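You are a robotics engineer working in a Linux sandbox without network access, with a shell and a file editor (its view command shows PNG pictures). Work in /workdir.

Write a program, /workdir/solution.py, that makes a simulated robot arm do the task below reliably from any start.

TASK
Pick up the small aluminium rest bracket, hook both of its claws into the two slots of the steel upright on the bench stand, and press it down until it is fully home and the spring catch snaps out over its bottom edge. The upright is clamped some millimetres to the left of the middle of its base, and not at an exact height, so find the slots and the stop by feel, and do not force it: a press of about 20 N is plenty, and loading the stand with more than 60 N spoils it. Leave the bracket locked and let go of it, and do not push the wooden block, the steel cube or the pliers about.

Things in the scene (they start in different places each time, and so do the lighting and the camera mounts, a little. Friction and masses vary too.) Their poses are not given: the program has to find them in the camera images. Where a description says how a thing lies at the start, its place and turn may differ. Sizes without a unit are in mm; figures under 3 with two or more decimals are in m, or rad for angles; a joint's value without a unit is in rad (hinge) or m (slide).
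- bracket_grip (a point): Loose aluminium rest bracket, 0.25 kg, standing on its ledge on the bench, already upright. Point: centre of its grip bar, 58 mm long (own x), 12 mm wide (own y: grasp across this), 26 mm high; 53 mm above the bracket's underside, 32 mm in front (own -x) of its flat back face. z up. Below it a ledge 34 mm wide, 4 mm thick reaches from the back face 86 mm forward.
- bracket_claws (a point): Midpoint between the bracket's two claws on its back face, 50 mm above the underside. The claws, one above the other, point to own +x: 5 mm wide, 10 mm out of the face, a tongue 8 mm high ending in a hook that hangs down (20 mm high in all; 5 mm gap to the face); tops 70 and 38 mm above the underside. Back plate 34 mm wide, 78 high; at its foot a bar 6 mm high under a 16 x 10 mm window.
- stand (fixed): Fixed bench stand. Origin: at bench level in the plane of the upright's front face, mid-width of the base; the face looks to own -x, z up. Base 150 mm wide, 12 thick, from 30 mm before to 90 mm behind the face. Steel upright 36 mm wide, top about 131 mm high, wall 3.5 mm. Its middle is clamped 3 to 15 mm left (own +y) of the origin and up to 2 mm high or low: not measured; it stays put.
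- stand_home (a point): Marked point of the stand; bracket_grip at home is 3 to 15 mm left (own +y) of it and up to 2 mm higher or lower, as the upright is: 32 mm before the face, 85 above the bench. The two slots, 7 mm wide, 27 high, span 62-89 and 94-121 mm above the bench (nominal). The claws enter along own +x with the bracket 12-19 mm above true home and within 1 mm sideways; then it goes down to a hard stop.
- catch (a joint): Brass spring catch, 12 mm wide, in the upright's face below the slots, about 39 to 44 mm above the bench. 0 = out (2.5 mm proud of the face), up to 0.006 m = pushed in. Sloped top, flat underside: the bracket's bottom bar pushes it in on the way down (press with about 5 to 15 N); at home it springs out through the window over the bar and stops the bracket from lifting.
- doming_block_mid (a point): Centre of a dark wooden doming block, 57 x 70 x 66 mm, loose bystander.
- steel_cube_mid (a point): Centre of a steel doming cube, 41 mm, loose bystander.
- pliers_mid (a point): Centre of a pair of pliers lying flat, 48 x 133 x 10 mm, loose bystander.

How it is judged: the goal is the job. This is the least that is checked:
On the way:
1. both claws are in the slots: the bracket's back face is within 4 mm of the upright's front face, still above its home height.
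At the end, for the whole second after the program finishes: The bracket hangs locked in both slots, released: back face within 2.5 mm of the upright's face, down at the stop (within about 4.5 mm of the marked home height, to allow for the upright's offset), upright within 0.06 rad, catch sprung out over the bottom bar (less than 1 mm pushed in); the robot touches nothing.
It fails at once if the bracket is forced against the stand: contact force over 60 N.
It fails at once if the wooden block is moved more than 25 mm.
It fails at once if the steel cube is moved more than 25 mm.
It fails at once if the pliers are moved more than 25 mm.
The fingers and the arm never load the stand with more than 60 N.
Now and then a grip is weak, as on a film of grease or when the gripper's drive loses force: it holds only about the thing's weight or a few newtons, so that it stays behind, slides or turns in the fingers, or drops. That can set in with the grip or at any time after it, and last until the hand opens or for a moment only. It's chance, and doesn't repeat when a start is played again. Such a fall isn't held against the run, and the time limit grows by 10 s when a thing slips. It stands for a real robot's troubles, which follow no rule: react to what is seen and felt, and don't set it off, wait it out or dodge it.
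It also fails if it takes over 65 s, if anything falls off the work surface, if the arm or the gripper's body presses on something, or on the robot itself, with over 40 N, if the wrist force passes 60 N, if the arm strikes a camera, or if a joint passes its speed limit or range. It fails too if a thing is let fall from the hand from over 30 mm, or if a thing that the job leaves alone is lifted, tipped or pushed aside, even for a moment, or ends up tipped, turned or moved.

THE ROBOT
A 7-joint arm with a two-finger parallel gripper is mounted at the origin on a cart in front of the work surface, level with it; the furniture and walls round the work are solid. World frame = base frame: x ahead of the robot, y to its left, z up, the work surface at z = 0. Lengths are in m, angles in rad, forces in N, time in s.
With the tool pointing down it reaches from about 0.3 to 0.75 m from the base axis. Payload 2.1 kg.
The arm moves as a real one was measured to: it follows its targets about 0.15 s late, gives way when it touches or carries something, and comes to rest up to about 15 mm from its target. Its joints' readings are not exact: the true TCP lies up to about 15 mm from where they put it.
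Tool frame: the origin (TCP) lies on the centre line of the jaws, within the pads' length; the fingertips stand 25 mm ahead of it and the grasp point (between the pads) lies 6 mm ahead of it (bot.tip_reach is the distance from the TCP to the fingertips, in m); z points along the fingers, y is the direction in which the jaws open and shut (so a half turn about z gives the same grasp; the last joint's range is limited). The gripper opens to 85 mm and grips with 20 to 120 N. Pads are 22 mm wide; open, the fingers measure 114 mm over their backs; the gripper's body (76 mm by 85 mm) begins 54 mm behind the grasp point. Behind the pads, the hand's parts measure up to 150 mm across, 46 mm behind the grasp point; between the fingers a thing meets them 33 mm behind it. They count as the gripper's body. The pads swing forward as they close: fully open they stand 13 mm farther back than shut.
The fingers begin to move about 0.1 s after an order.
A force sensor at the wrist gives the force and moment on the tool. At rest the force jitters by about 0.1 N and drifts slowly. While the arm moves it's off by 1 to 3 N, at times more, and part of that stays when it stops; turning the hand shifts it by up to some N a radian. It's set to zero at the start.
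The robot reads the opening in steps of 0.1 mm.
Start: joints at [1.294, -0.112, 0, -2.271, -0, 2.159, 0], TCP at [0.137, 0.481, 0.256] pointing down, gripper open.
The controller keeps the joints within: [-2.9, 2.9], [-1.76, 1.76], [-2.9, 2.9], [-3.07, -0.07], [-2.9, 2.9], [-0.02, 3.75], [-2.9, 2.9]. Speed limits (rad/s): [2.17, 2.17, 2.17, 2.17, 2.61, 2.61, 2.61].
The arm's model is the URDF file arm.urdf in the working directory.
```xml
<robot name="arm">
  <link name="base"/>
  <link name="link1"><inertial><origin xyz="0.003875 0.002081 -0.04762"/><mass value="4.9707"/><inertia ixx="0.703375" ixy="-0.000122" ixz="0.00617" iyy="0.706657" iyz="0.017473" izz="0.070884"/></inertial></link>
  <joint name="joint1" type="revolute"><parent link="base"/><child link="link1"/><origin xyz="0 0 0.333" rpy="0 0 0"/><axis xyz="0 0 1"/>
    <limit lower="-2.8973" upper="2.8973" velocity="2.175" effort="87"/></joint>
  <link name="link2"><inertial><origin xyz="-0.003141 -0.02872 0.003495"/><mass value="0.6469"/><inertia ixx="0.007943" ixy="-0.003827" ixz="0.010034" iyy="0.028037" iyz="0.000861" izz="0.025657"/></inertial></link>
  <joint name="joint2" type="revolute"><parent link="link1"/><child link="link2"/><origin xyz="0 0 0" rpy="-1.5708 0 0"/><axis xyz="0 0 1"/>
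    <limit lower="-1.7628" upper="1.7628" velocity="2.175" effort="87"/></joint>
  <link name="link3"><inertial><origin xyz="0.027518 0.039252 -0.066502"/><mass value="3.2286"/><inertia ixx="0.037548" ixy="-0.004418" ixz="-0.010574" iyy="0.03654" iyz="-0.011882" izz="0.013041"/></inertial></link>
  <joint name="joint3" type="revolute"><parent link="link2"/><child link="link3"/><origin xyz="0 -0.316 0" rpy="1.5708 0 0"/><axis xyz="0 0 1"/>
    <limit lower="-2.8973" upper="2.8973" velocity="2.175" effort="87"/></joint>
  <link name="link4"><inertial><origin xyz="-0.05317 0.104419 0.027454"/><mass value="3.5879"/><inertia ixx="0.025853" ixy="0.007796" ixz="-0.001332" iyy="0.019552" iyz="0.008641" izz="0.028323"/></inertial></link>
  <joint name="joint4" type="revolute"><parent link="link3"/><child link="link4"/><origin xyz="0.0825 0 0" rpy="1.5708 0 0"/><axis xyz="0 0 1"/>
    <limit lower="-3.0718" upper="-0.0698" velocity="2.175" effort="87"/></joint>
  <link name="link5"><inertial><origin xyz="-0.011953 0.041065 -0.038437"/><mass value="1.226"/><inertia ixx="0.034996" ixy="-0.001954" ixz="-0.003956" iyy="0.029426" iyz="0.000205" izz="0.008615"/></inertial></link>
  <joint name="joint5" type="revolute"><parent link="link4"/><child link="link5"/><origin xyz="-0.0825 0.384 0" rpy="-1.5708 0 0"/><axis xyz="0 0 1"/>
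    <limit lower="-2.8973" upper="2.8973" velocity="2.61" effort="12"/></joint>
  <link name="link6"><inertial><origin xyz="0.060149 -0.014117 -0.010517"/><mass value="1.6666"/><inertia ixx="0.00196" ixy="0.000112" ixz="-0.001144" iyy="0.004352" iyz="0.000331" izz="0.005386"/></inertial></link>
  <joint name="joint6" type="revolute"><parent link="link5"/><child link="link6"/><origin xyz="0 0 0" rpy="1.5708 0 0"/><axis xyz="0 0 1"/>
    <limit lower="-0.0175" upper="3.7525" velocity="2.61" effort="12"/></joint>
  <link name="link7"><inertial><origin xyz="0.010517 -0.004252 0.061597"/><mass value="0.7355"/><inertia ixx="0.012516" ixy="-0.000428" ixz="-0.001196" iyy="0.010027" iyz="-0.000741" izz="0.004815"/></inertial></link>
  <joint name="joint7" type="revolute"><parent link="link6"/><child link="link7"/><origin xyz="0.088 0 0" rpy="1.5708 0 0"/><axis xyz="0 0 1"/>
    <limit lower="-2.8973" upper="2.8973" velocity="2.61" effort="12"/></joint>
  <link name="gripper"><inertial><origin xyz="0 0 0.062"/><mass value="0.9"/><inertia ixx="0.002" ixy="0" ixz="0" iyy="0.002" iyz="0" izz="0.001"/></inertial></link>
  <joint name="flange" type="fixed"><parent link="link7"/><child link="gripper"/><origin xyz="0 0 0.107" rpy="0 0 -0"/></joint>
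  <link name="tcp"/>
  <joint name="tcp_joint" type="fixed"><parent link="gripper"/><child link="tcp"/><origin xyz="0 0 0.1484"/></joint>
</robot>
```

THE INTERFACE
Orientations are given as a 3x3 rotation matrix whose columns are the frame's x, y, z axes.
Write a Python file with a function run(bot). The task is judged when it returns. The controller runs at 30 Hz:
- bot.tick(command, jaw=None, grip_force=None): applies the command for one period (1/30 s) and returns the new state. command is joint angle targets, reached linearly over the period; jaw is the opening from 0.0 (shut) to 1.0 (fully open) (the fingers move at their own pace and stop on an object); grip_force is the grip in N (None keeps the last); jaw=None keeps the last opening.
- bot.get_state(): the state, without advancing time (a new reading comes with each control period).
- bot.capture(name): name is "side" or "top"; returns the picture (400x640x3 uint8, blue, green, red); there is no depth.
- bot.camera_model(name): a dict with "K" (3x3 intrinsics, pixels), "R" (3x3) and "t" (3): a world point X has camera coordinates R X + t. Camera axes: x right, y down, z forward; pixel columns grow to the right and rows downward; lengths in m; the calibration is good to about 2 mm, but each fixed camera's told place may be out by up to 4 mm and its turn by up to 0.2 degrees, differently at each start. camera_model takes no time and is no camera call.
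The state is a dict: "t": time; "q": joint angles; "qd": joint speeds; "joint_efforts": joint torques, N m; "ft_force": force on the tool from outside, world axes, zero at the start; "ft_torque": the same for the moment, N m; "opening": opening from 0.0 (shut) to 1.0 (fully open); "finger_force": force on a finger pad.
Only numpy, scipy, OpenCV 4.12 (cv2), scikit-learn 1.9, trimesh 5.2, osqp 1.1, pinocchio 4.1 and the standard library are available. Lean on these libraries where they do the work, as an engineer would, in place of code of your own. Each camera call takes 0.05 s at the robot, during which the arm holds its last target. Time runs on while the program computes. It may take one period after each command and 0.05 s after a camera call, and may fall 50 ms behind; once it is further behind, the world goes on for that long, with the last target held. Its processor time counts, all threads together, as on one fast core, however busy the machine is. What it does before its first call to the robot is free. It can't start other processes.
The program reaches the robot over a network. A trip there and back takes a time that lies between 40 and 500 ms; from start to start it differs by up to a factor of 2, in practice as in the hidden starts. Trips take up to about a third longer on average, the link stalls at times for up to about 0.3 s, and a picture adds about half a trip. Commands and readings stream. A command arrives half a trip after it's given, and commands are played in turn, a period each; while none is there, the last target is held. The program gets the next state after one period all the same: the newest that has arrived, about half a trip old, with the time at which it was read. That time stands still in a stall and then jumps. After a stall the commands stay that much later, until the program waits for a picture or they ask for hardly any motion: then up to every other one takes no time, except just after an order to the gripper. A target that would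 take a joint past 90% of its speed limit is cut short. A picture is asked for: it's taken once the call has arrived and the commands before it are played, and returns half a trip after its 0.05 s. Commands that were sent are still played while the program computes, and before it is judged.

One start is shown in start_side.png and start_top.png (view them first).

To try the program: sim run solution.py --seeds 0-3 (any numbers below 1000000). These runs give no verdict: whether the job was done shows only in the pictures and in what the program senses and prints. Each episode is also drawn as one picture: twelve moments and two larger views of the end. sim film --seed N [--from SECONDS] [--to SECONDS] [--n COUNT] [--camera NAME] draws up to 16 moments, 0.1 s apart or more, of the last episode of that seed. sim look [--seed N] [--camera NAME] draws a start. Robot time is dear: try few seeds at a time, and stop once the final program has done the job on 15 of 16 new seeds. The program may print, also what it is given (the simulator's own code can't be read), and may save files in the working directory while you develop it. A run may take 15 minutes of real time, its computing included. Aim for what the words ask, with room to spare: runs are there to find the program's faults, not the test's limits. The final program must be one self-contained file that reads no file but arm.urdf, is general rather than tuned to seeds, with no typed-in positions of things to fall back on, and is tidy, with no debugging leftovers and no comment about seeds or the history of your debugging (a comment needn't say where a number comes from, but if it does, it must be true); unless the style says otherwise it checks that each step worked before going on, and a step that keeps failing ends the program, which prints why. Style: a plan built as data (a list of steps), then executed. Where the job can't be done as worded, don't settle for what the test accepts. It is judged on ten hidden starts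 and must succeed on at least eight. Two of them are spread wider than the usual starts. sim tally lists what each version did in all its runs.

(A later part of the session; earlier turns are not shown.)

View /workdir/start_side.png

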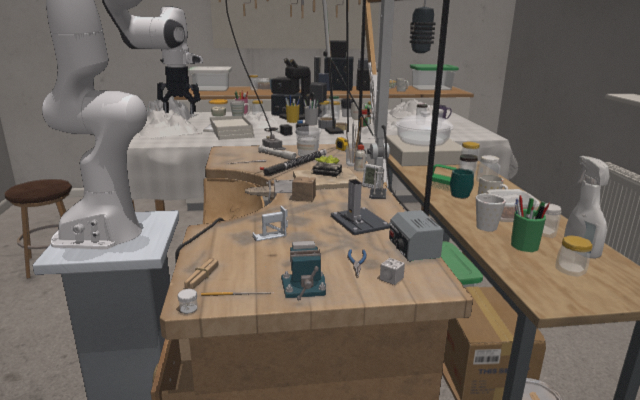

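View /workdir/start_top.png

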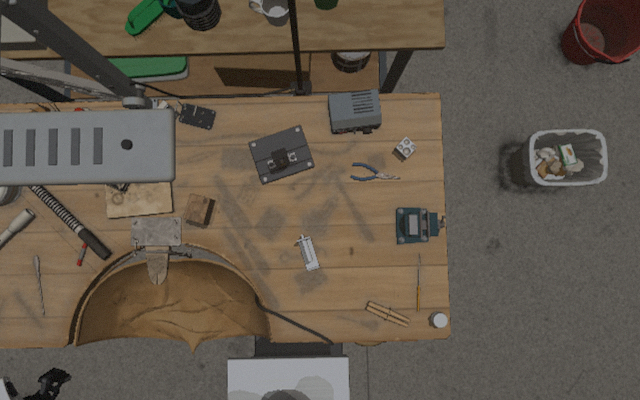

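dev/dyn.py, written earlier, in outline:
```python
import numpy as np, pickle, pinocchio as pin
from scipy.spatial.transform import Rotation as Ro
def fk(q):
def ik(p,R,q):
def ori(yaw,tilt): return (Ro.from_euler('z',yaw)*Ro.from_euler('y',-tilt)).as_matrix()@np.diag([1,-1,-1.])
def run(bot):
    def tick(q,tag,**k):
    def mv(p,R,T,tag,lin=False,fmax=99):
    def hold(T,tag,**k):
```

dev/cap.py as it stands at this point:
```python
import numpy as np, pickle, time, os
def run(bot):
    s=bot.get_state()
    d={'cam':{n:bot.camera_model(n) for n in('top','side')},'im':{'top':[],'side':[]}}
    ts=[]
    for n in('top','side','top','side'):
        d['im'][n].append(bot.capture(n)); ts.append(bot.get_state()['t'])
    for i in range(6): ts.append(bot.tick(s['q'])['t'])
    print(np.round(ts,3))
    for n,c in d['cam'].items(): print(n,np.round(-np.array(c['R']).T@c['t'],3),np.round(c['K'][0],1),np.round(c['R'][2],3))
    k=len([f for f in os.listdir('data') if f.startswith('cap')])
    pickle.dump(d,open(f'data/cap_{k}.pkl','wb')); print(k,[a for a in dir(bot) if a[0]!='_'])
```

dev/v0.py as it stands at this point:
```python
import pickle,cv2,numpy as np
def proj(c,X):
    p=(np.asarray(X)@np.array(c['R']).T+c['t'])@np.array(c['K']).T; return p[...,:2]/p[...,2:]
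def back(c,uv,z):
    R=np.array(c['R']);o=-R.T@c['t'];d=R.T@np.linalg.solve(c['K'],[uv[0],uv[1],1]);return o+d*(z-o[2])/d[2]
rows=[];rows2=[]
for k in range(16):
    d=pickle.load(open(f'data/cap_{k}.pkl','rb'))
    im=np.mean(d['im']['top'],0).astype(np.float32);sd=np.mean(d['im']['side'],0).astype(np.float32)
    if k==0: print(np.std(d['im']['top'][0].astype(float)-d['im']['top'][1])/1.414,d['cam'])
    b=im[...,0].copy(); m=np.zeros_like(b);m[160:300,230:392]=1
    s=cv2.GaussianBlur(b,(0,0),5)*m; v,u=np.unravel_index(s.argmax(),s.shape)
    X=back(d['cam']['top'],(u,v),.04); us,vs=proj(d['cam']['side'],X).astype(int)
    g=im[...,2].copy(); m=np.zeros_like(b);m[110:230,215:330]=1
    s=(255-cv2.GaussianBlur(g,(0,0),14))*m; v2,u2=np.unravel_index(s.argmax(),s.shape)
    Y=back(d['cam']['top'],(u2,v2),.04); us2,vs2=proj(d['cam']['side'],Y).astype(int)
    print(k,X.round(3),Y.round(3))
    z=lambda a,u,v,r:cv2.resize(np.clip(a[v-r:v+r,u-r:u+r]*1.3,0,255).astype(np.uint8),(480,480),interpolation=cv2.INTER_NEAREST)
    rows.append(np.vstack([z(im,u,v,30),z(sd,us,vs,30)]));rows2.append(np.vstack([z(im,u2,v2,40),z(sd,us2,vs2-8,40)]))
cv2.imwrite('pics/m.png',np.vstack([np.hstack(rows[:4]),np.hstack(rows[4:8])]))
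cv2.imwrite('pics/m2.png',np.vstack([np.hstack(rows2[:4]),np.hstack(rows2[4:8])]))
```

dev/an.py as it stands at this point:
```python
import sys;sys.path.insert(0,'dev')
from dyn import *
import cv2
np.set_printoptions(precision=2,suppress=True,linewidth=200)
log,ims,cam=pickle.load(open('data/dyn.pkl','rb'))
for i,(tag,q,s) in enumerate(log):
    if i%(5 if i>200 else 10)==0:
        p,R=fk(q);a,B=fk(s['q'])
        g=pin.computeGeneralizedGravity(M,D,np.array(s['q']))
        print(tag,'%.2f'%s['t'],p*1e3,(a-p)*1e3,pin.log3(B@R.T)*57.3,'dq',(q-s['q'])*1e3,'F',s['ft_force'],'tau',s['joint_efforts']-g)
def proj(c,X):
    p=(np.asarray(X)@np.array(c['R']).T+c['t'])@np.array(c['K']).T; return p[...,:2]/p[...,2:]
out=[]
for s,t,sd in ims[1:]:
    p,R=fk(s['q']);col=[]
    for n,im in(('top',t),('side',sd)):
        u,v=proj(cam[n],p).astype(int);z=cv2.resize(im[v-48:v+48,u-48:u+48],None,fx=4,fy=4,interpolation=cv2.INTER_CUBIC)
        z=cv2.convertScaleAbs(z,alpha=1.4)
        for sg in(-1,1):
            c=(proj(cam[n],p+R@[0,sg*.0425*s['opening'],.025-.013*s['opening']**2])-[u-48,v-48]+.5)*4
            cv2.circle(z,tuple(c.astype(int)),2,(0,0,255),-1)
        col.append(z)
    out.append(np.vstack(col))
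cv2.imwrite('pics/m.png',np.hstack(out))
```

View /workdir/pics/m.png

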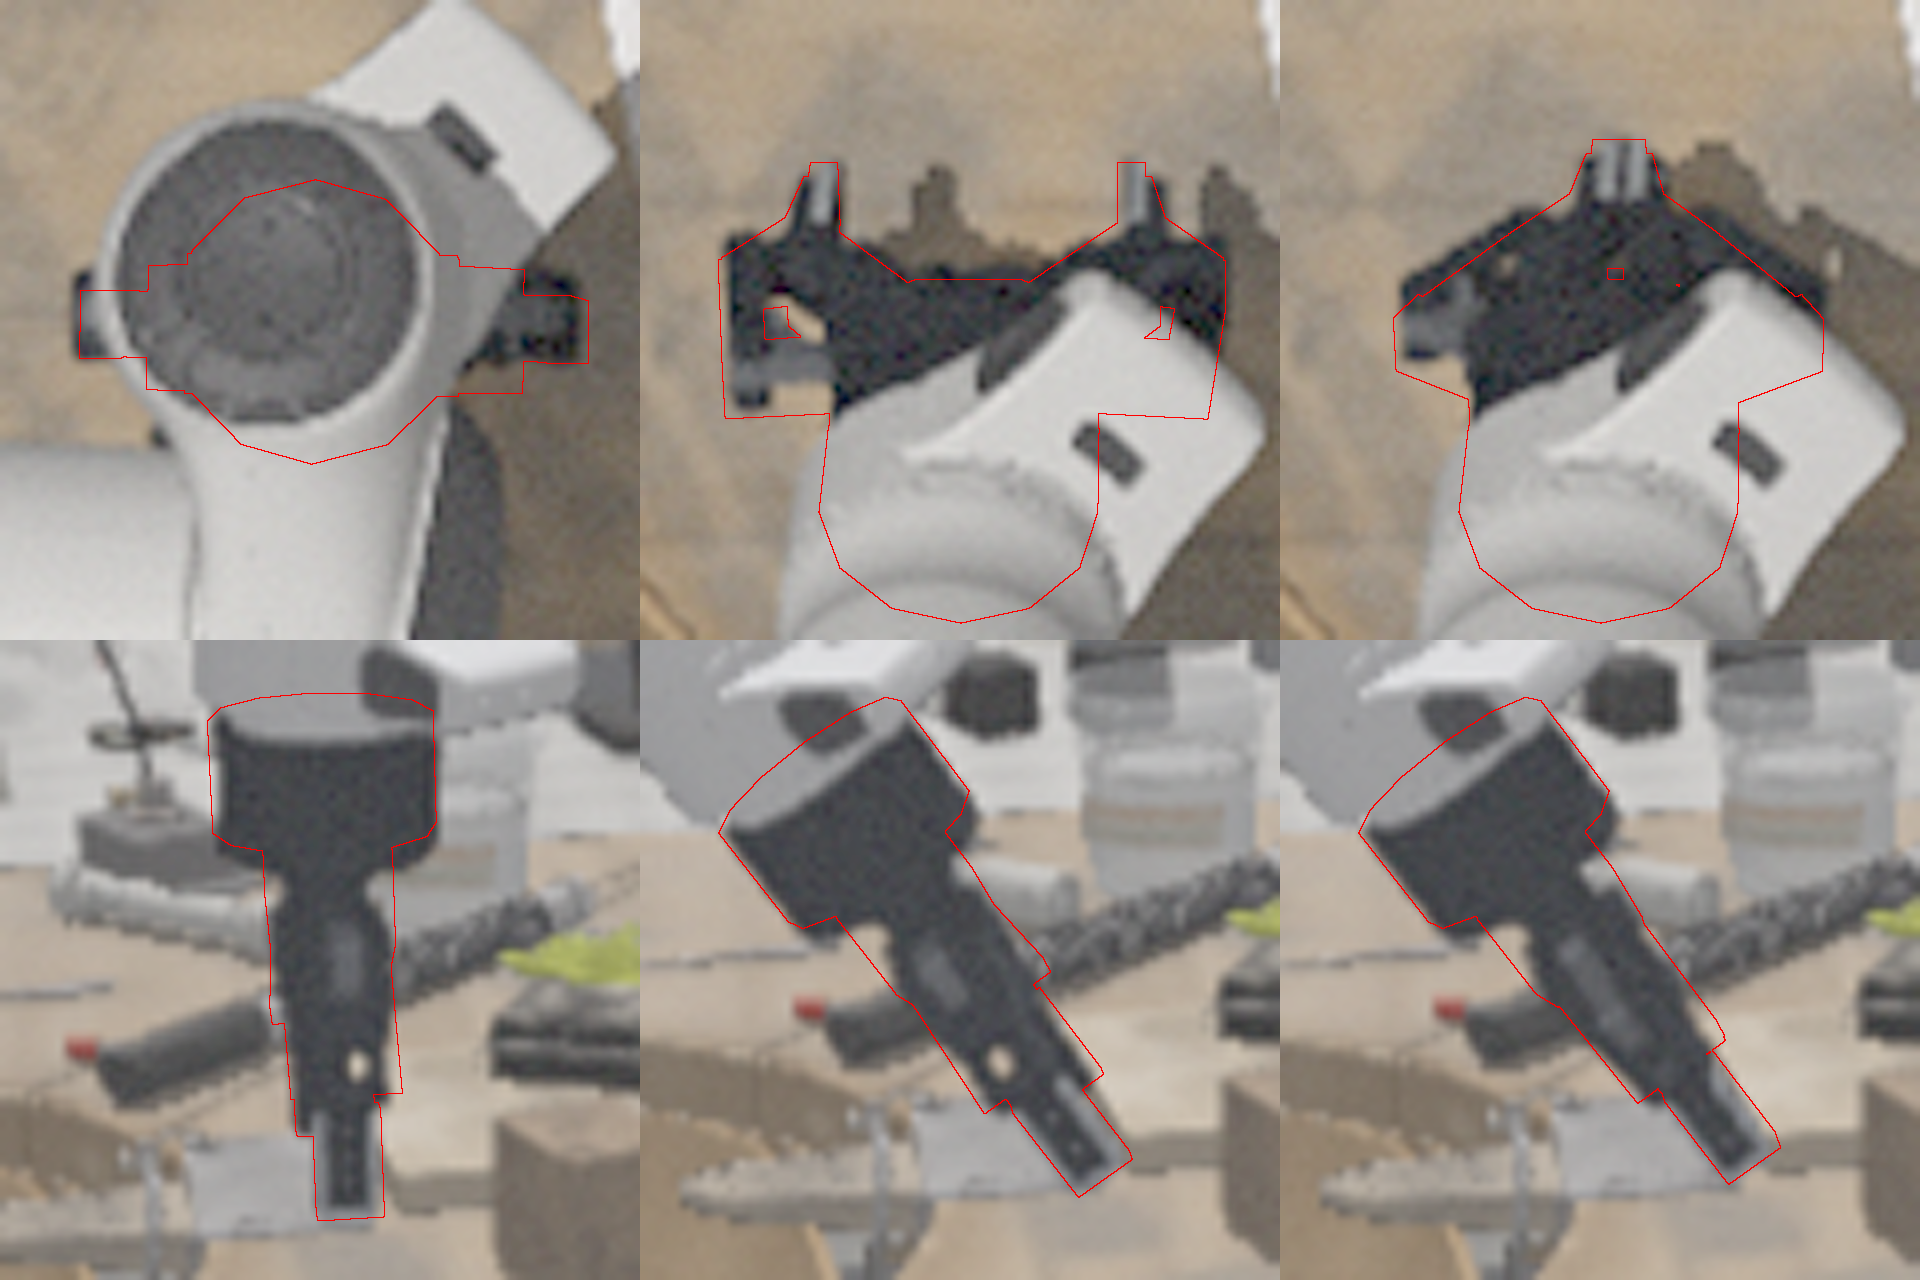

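```bash
cd /workdir; cat > dev/p1_vision.py <<'E'
"""Hook the rest bracket into the stand's upright and press it home.

The cameras find the bracket, the stand and the hand's true place; the slots
and the stop are found by feel.  PLAN, at the end of the file, lists the steps.

Frames: the bracket's origin is at the foot of its back face, the stand's is at
bench level in the upright's face.  In both, x points the way the claws enter.
"""
import itertools
from collections import deque, namedtuple

import cv2
import numpy as np
import pinocchio as pin
from scipy.optimize import least_squares

MM = 1e-3
DT = 1 / 30


class StepFailed(Exception):
    """A step did not do what it should; `then` names the step to go on with."""

    def __init__(self, why, then=None):
        super().__init__(why)
        self.then = then


# ---------------------------------------------------------------- geometry

def pose(p=(0, 0, 0), yaw=0., pitch=0., roll=0.):
    return pin.SE3(pin.rpy.rpyToMatrix(roll, pitch, yaw), np.array(p, float))


def yaw_of(T):
    return np.arctan2(T.rotation[1, 0], T.rotation[0, 0])


def place(T, points):
    return np.asarray(points, float) @ T.rotation.T + T.translation


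def blend(A, B, u):
    turn = pin.log3(B.rotation @ A.rotation.T)
    return pin.SE3(pin.exp3(u * turn) @ A.rotation, (1 - u) * A.translation + u * B.translation)


def ease(u):
    u = np.clip(u, 0, 1)
    return u ** 3 * (10 - 15 * u + 6 * u * u)


def box(x, y, z):
    return np.array(list(itertools.product(x, y, z))) * MM


def prism(half_x, outline):
    return np.array([(x, y, z) for x in (-half_x, half_x) for y, z in outline]) * MM


BRACKET = [
    box((-86, 0), (-17, 17), (0, 4)),                                   # ledge
    box((-86, -83), (-17, 17), (4, 11)),                                # its lip
    box((-3, 0), (-17, 17), (0, 78)),                                   # back plate
    box((-61, -3), (-6, 6), (40, 66)),                                  # grip bar
    box((-61, -53), (-5, 5), (4, 40)),                                  # post
    np.vstack([box([-53], (-3, 3), (34, 42)), box([-5], (-3, 3), (5, 13))]),  # brace
    box((0, 10), (-2.5, 2.5), (62, 70)), box((5, 10), (-2.5, 2.5), (50, 62)),
    box((0, 10), (-2.5, 2.5), (30, 38)), box((5, 10), (-2.5, 2.5), (18, 30)),
]
SCREWS = box((-19, 79), (-62, 62), [15])
WRIST = [box((-60, 60), (-60, 60), (-330, -150))]


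def hand_parts(opening):
    """Convex pieces of the gripper, in the tool frame, at an opening of 0 to 1."""
    gap = 42.5 * opening
    swing = np.arccos((gap - 5.7) / 57.5)
    y, z = gap + 7.5, -76.7 + 57.5 * np.sin(swing)                      # finger hinge
    ky, kz = 30.6 + 31.7 * np.cos(swing - .99), -82.7 + 31.7 * np.sin(swing - .99)  # knuckle
    finger = [
        prism(11, itertools.product((gap, gap + 7), (z + 7, z + 44.5)).__class__ and
              [(gap, z + 7), (gap + 7, z + 7), (gap, z + 44.5), (gap + 7, z + 44.5)]),
        prism(12, [(y - 5, z - 4), (y + 22, z - 10), (y + 22, z - 2), (y - 5, z + 7)]),
        prism(7, [(y - 5, z), (y + 9, z), (y + 3, z + 43), (y - 5, z + 43)]),
        prism(17, [(7, -77), (19, -81), (y + 5, z - 3), (y - 5, z)]),
        prism(10, [(ky - 5, kz - 4), (ky + 5, kz - 6), (y + 22, z - 6), (y + 12, z - 6)]),
        prism(7, [(30, -87), (30, -76), (ky, kz + 5), (ky + 5, kz - 4)]),
    ]
    rim = np.linspace(0, 2 * np.pi, 12, endpoint=False)
    body = [np.array([(37.5 * np.cos(a), 37.5 * np.sin(a), h) for a in rim for h in (-148, -104)]) * MM,
            prism(15, [(-37, -104), (37, -104), (-37, -78), (37, -78), (-15, -60), (15, -60)])]
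    return body + finger + [part * [1, -1, 1] for part in finger]


# ------------------------------------------------------------------ vision

class Camera:
    def __init__(self, model):
        self.K, self.R, self.t = (np.array(model[key], float) for key in "KRt")
        self.centre = -self.R.T @ self.t
        self.empty = None                     # the scene without bracket and arm

    def project(self, points):
        p = (np.asarray(points) @ self.R.T + self.t) @ self.K.T
        return p[..., :2] / p[..., 2:]

    def lift(self, pixel, height):
        ray = self.R.T @ np.linalg.solve(self.K, [*pixel, 1.])
        return self.centre + ray * (height - self.centre[2]) / ray[2]

    def sample(self, image, points):
        return cv2.remap(image, self.project(points).astype(np.float32), None, cv2.INTER_LINEAR)

    def cover(self, parts, T, window, fine=4):
        """Share of each pixel of the window (u, v, width, height) that the parts cover."""
        u, v, width, height = window
        canvas = np.zeros((height * fine, width * fine), np.uint8)
        corners = (self.project(place(T, np.vstack(parts))) - [u - .5, v - .5]) * fine - .5
        ends = np.cumsum([len(part) for part in parts])[:-1]
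        for outline in np.split(np.round(corners * 16).astype(np.int32), ends):
            cv2.fillConvexPoly(canvas, cv2.convexHull(outline), 255, cv2.LINE_8, 4)
        return cv2.resize(canvas, (width, height), interpolation=cv2.INTER_AREA) / np.float32(255)


def grown(cover, pixels):
    return cv2.dilate(np.uint8(cover > 0), np.ones((2 * pixels + 1,) * 2, np.uint8))


class View:
    """Where, near a point, a picture shows something grey in place of the empty scene."""

    def __init__(self, camera, image, point, radius, greys, hiders=()):
        self.camera = camera
        size = 2 * radius + 1
        corner = np.round(camera.project(point)).astype(int) - radius
        u, v = np.clip(corner, 0, np.array(image.shape[1::-1]) - size)
        self.window = (u, v, size, size)
        seen, empty = (a[v:v + size, u:u + size] for a in (image, camera.empty))
        shade = np.clip((seen * empty).sum(2) / (np.square(empty).sum(2) + 1), .4, 1.05)
        not_scene = np.linalg.norm(seen - shade[..., None] * empty, axis=2) + np.clip(40 * (1 - shade), 0, 5)
        grey = seen.mean(2)
        warmth = np.maximum(seen[..., 2] - seen[..., 0] - .03 * grey, 0)
        not_thing = np.hypot(.7 * warmth, 1.7 * (grey - np.clip(grey, *greys))) + 3
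        not_scene = np.maximum(not_scene - 2, .1)
        self.thing = np.clip(1.4 * not_scene / (not_scene + not_thing) - .2, 0, 1)
        self.weight = np.clip((not_scene + not_thing) / 25, 0, 1)
        for parts, T in hiders:
            self.weight *= 1 - grown(camera.cover(parts, T, self.window), 1)

    def misfit(self, parts, T):
        error = self.weight * (self.camera.cover(parts, T, self.window) - self.thing)
        return cv2.GaussianBlur(error, (0, 0), .8).ravel()

    def votes(self, parts, T, shifts):
        """Support for the outline at pose T when it is moved by each of the world shifts."""
        support = self.weight * (2 * self.thing - 1)
        table = cv2.filter2D(support, -1, self.camera.cover(parts, T, self.window, 2), borderType=cv2.BORDER_CONSTANT)
        pixels = self.camera.project(T.translation + shifts) - self.camera.project(T.translation)
        u, v = np.clip(np.round(pixels).astype(int) + self.window[2] // 2, 0, self.window[2] - 1).T
        return table[v, u]

    def match(self, parts, T):
        """Share of the outline's visible area that is filled."""
        area = self.weight * self.camera.cover(parts, T, self.window)
        return (area * self.thing).sum() / (area.sum() + 5)


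def grid(*reaches, step=2 * MM):
    return np.array(list(itertools.product(*(np.arange(-r, r + step / 2, step) for r in reaches))))


def fit(views, parts, guesses, shifts, free, pivot=(0, 0, 0)):
    """Pose that best explains the views: the best guess and shift, refined on the free axes.

    Axes 0-2 slide along and 3-5 turn about the thing's own x, y, z through the pivot.
    """
    votes = np.array([sum(view.votes(parts, T, shifts) for view in views) for T in guesses])
    guess, shift = np.unravel_index(votes.argmax(), votes.shape)
    start = pose(shifts[shift]) * guesses[guess] * pose(pivot)

    def moved(x):
        change = np.zeros(6)
        change[list(free)] = x
        return start * pin.SE3(pin.exp3(change[3:] * .025), change[:3] * MM) * pose(pivot).inverse()

    def misfit(x):
        return np.concatenate([view.misfit(parts, moved(x)) for view in views] + [.02 * x])

    def slopes(x):
        return np.transpose([(misfit(x + d) - misfit(x - d)) / 2 for d in np.eye(len(x))])

    return moved(least_squares(misfit, np.zeros(len(free)), slopes, xtol=.01, ftol=1e-3, max_nfev=8).x)


class BenchMap:
    """The top picture redrawn as a map of the bench within the arm's reach."""
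    CELL = 2.5 * MM

    def __init__(self, camera, image):
        self.x, self.y = np.meshgrid(np.arange(.25, .87, self.CELL), np.arange(-.4, .33, self.CELL))
        colour = camera.sample(image, np.dstack([self.x, self.y, np.full_like(self.x, 12 * MM)]))
        warmth = (colour[..., 2] - colour[..., 0]) / (colour[..., 2] + colour[..., 0] + 10)
        metal = np.clip(1.75 - 2.5 * warmth / np.median(warmth), 0, 1)
        level = colour / np.median(colour.reshape(-1, 3), axis=0)
        self.dark = np.float32(metal * (level[..., 2] < .7))
        self.light = np.float32(metal * np.clip(level[..., 0] - .7, 0, 1))

    def rectangle(self, layer, size, step, rim=12 * MM):
        """Score and centre pose of the rectangle that stands out most in a layer."""
        cells = int((np.hypot(*size) / 2 + rim) / self.CELL) + 1
        y, x = np.mgrid[-cells:cells + 1, -cells:cells + 1] * self.CELL
        found = []
        for yaw in np.radians(np.arange(-90, 90, step)):
            c, s = np.cos(yaw), np.sin(yaw)
            out = np.maximum(np.abs(c * x + s * y) - size[0] / 2, np.abs(c * y - s * x) - size[1] / 2)
            inside, around = out < 0, (out > 0) & (out < rim)
            score = cv2.filter2D(layer, -1, np.float32(inside / inside.sum() - around / around.sum()))
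            cell = np.unravel_index(score.argmax(), score.shape)
            found.append((score[cell], pose([self.x[cell], self.y[cell], 0], yaw)))
        return max(found, key=lambda item: item[0])


def bright_spots(image, pixels, reach):
    """Centres and strengths of a pattern of small bright spots expected near the pixels."""
    bright = np.maximum(cv2.morphologyEx(image[..., 0], cv2.MORPH_TOPHAT, np.ones((7, 7))) - 20, 0)
    size = (2 * reach + 1,) * 2
    smooth = np.minimum(cv2.GaussianBlur(bright, (0, 0), 1), 35)
    total = sum(cv2.getRectSubPix(smooth, size, tuple(map(float, p))) for p in pixels)
    centres = pixels + np.array(np.unravel_index(total.argmax(), size))[::-1] - reach
    v, u = np.mgrid[-4:5, -4:5]
    strengths = np.zeros(len(pixels))
    for _, k in itertools.product(range(4), range(len(pixels))):
        spot = cv2.getRectSubPix(bright, (9, 9), tuple(map(float, centres[k]))) * (np.hypot(u, v) < 3.7)
        strengths[k] = spot.sum()
        centres[k] += np.array([(spot * u).sum(), (spot * v).sum()]) / (strengths[k] + 1)
    return centres, strengths


def locate_stand(top, image, bench):
    """Pose of the stand, from its dark base and the four screws in it."""
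    score, centre = bench.rectangle(bench.dark, (.12, .15), 6)
    if score < .55:
        raise StepFailed("the stand's base is not in the top picture")
    rough = centre * pose([-30 * MM, 0, 0])
    pixels, _ = bright_spots(image, top.project(place(rough, SCREWS)), 3)
    screws = np.array([top.lift(pixel, SCREWS[0, 2]) for pixel in pixels])
    result = least_squares(lambda x: (place(pose([x[0], x[1], 0], x[2]), SCREWS) - screws).ravel() / MM,
                           [*rough.translation[:2], yaw_of(rough)])
    if np.abs(result.fun).max() > 2.5:
        raise StepFailed("the stand's screws do not fit its base")
    return pose([*result.x[:2], 0], result.x[2])


def locate_catch(top, image, stand):
    """How far left of the base's middle the brass catch shows: the first guess for the slots."""
    y, x = np.meshgrid(np.arange(-12, 30.1, .5) * MM, np.arange(-4, 2.1) * MM)
    colour = top.sample(image, place(stand, np.dstack([x, y, np.full_like(x, 42 * MM)])))
    brass = (colour[..., 2] - colour[..., 0]).mean(0)
    score = np.convolve(brass, np.r_[[-1.] * 6, [.5] * 24, [-1.] * 6], "valid")
    middles = y[0, 17:-18]
    return np.clip(middles[score.argmax()], 3 * MM, 15 * MM)


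def align_side_camera(side, image, stand):
    """Shift the side camera's model so that it agrees with the top camera about the screws."""
    expected = side.project(place(stand, SCREWS))
    pixels, strengths = bright_spots(image, expected, 5)
    shifts = (pixels - expected)[strengths > 60]
    if len(shifts) >= 2:
        side.K[:2, 2] += np.median(shifts, axis=0)
    return pixels - expected, strengths


BRACKET_GREYS = (55, 255)
HAND_GREYS = (10, 120)
BAR = np.array([-32, 0, 53]) * MM
MIDDLE = np.array([-38, 0, 35]) * MM


def paint_out(camera, image, T, margin):
    """Take the picture, with the bracket at T painted over, as the empty scene."""
    mask = grown(camera.cover(BRACKET, T, (0, 0, *image.shape[1::-1]), 1), margin)
    camera.empty = np.float32(cv2.inpaint(np.uint8(image), mask, 3, cv2.INPAINT_TELEA))
E
python3 - <<'E'
s=open('/workdir/dev/p1_vision.py').read()
s=s.replace("""prism(11, itertools.product((gap, gap + 7), (z + 7, z + 44.5)).__class__ and
              [(gap""","prism(11, [(gap")
open('/workdir/dev/p1_vision.py','w').write(s)
E
cat > dev/t1.py <<'E'
import sys;sys.path.insert(0,'dev')
from p1_vision import *
import pickle,time
np.set_printoptions(precision=2,suppress=True,linewidth=200)
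def draw(view,im,parts,T,size=320):
    u,v,w,h=view.window;z=cv2.resize(np.uint8(255*(im[v:v+h,u:u+w]/255)**.7),None,fx=6,fy=6,interpolation=cv2.INTER_CUBIC)
    e=cv2.resize(np.uint8(128+127*view.weight*(2*view.thing-1)),None,fx=6,fy=6,interpolation=cv2.INTER_NEAREST);e=np.dstack([e]*3)
    c=cv2.morphologyEx(np.uint8(view.camera.cover(parts,T,view.window,6)*0) if 0 else np.uint8(cov6(view,parts,T)),cv2.MORPH_GRADIENT,np.ones((2,2)))>0
    z[c]=(0,0,255);e[c]=(0,0,255)
    return cv2.resize(np.vstack([z,e]),(size,2*size),interpolation=cv2.INTER_AREA)
def cov6(view,parts,T):
    u,v,w,h=view.window;cv=np.zeros((h*6,w*6),np.uint8)
    for p in parts: cv2.fillConvexPoly(cv,cv2.convexHull(np.int32(((view.camera.project(place(T,p))-[u-.5,v-.5])*6-.5)*16)),255,8,4)
    return cv
if __name__=='__main__':
  out=[]
  for k in range(16):
    d=pickle.load(open(f'data/cap_{k}.pkl','rb'));top,side=Camera(d['cam']['top']),Camera(d['cam']['side']);it,isd=(np.float32(d['im'][n][0]) for n in('top','side'))
    t0=time.process_time()
    bench=BenchMap(top,it);S=locate_stand(top,it,bench);c=locate_catch(top,it,S);sh,st=align_side_camera(side,isd,S)
    sc,C=bench.rectangle(bench.light,(.088,.034),10)
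    gs=[C*pose(yaw=f+a)*pose([.041,0,0]) for f in(0,np.pi) for a in(-.08,0,.08)]
    paint_out(top,it,gs[1],6);paint_out(side,isd,gs[1],6)
    vt=View(top,it,C.translation,32,BRACKET_GREYS);vs=View(side,isd,C.translation+[0,0,.035],32,BRACKET_GREYS)
    B=fit([vt,vs],BRACKET,gs,grid(.01,.01,0),(0,1,5),MIDDLE)
    t1=time.process_time()
    paint_out(top,it,B,2);paint_out(side,isd,B,2)
    vt=View(top,it,C.translation,32,BRACKET_GREYS);vs=View(side,isd,C.translation+[0,0,.035],32,BRACKET_GREYS)
    B1=fit([vt],BRACKET,[B],grid(0,0,0),(0,1,5),MIDDLE)
    B2=fit([vs],BRACKET,[B1],grid(0,0,0),(0,2,4),MIDDLE)
    D=B1.inverse()*B2;D0=B.inverse()*B1
    print(k,'catch %.1f'%(c*1e3),'sh',(sh-np.median(sh,0)).ravel(),st.round(),'| yaw %.1f'%np.degrees(yaw_of(B1)),(D0.act(BAR)-BAR)*1e3,'%.1f'%np.degrees(yaw_of(D0)),'side',(D.act(BAR)-BAR)*1e3,'%.1f'%np.degrees(pin.log3(D.rotation)[1]),'%.2f %.2f t%.2f'%(vt.match(BRACKET,B1),vs.match(BRACKET,B1),t1-t0))
    out.append(np.vstack([draw(vt,it,BRACKET,B1,240),draw(vs,isd,BRACKET,B1,240)]))
  cv2.imwrite('pics/m.png',np.vstack([np.hstack(out[:8]),np.hstack(out[8:])]))
  log,ims,cam=pickle.load(open('data/dyn.pkl','rb'));from dyn import fk
  top,side=Camera(cam['top']),Camera(cam['side']);top.empty,side.empty=np.float32(ims[0][1]),np.float32(ims[0][2])
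  S=locate_stand(top,top.empty,BenchMap(top,top.empty));align_side_camera(side,side.empty,S);out=[]
  for s,t,sd in ims[2:]:
    t0=time.process_time()
    p,R=fk(s['q']);T=pin.SE3(R,p);parts=hand_parts(s['opening']);c=T.act(np.array([0,0,-.05]))
    vs=[View(cm,np.float32(i),c,45,HAND_GREYS,[(WRIST,T)]) for cm,i in((top,t),(side,sd))]
    H=fit(vs,parts,[T],grid(.024,.024,.024,step=.003),(0,1,2))
    print((H.translation-p)*1e3,[v.match(parts,H) for v in vs],time.process_time()-t0)
    out.append(np.vstack([draw(v,np.float32(i),parts,H,400) for v,i in zip(vs,(t,sd))]))
  cv2.imwrite('pics/m2.png',np.hstack(out))
E
OMP_NUM_THREADS=1 python3 dev/t1.py
```

View /workdir/pics/m.png

View /workdir/pics/m2.png

```text
0 catch 12.5 sh [ 0.01  0.01 -0.01 -0.01  0.04  0.08 -0.05 -0.24] [152.  58. 234. 269.] | yaw 12.2 [-0.28  0.01  0.  ] -1.3 side [ 0.21  0.   -0.18] -0.1 0.97 0.94 t0.28
1 catch 6.0 sh [-0.23  0.05  0.9   1.4   0.08 -0.05 -0.08 -0.34] [433. 140.  55.  46.] | yaw -37.1 [ 0.98 -0.49  0.  ] -0.4 side [-0.63  0.    1.99] -0.5 0.93 0.90 t0.29
2 catch 4.0 sh [-0.16 -0.05  1.11  2.76 -0.51  0.05  0.16 -0.26] [796. 193. 131.  96.] | yaw -9.7 [0.74 0.29 0.  ] -0.3 side [-0.99  0.   -0.13] -1.0 0.97 0.89 t0.28
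3 catch 9.5 sh [ 0.14  0.22 -0.14  0.02  0.2  -0.02 -0.24 -1.04] [230.  44. 270. 201.] | yaw 0.3 [0.53 0.12 0.  ] -0.6 side [-1.13  0.   -0.41] -1.2 0.96 0.93 t0.27
4 catch 9.0 sh [-0.    0.12  0.   -0.09  0.29 -0.03 -0.12  0.03] [236.  77. 235. 122.] | yaw 10.0 [ 0.33 -0.14  0.  ] -0.5 side [-0.63  0.    0.26] 0.1 0.97 0.90 t0.29
5 catch 3.0 sh [ 0.18  0.04 -0.03 -0.04 -4.11  1.93  0.03 -0.05] [482. 148. 164. 190.] | yaw 24.3 [ 0.43 -0.25  0.  ] 0.1 side [-0.65 -0.   -0.13] -1.1 0.96 0.89 t0.28
6 catch 4.5 sh [-0.07 -0.08  0.14  0.18 -0.    0.01  0.   -0.01] [811. 256. 243. 116.] | yaw 48.0 [-0.24 -0.1   0.  ] -0.9 side [-0.44  0.    0.47] -1.4 0.96 0.92 t0.28
7 catch 6.0 sh [-0.06  0.12  0.   -0.06  0.04 -0.01 -0.    0.01] [234.  80. 210.  91.] | yaw 16.4 [-0.12 -0.4   0.  ] -0.5 side [-0.34  0.    1.19] -0.4 0.96 0.92 t0.28
8 catch 13.5 sh [ 0.16  0.02  0.04  0.12 -0.04 -0.12 -0.3  -0.02] [792. 343. 362. 233.] | yaw 1.5 [-0.91 -0.19  0.  ] -0.0 side [ 0.5 -0.   1.1] -0.4 0.96 0.85 t0.27
9 catch 9.5 sh [ 0.01 -0.16  0.   -0.06 -0.    0.06 -0.13  0.18] [139.  48. 163.  75.] | yaw 21.8 [-0.04 -0.55  0.  ] -0.1 side [-0.19  0.    1.28] -0.1 0.97 0.88 t0.26
10 catch 4.0 sh [ 0.69  0.26 -0.24 -0.46 -1.79  0.87  0.24 -0.26] [  91.   72. 1111.  168.] | yaw -12.0 [-0.34 -0.85  0.  ] -0.3 side [ 1.48 -0.    3.8 ] 1.3 0.96 0.83 t0.26
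11 catch 11.0 sh [-0.15  0.05  0.16  0.79 -0.43 -0.05  0.15 -0.13] [792. 214. 242.  80.] | yaw 13.5 [-0.17  0.26  0.  ] -0.7 side [-0.06 -0.    0.11] -0.0 0.95 0.86 t0.27
12 catch 6.5 sh [ 0.07  0.1  -0.07 -0.01 -0.07 -0.03  0.15  0.01] [301. 145. 304. 263.] | yaw 11.7 [-0.3  -0.36  0.  ] 0.4 side [0.91 0.   1.01] 1.7 0.96 0.90 t0.26
13 catch 10.0 sh [ 0.08  0.01 -0.08  0.19  0.08 -0.01 -0.15 -1.1 ] [444. 125. 188. 459.] | yaw -17.7 [ 0.78 -0.21  0.  ] -0.5 side [-0.17 -0.   -0.55] -1.3 0.96 0.90 t0.26
14 catch 3.0 sh [-0.04  0.01 -0.22 -0.01  0.04  0.06  0.4  -0.98] [320. 118. 332. 401.] | yaw 27.8 [ 0.27 -0.46  0.  ] -1.1 side [-0.85  0.    0.48] -0.3 0.98 0.93 t0.27
15 catch 9.0 sh [ 0.19 -0.1  -0.02 -0.07 -0.06  0.07  0.02  0.14] [340. 114. 473. 268.] | yaw 15.2 [-0.42 -0.68  0.  ] -0.1 side [0.11 0.   1.52] -0.2 0.94 0.89 t0.26
[-0.16 -4.18 -1.51] [np.float32(0.8872499), np.float32(0.8786315)] 0.03250618799999927
[ 0.66 -3.   -3.11] [np.float32(0.91487837), np.float32(0.88365585)] 0.040343936999999386
[-0.05 -5.09 -2.64] [np.float32(0.9025176), np.float32(0.9259991)] 0.03231888599999966
[ 0.33 -3.76 -3.72] [np.float32(0.9081242), np.float32(0.9001774)] 0.03605262399999987
```

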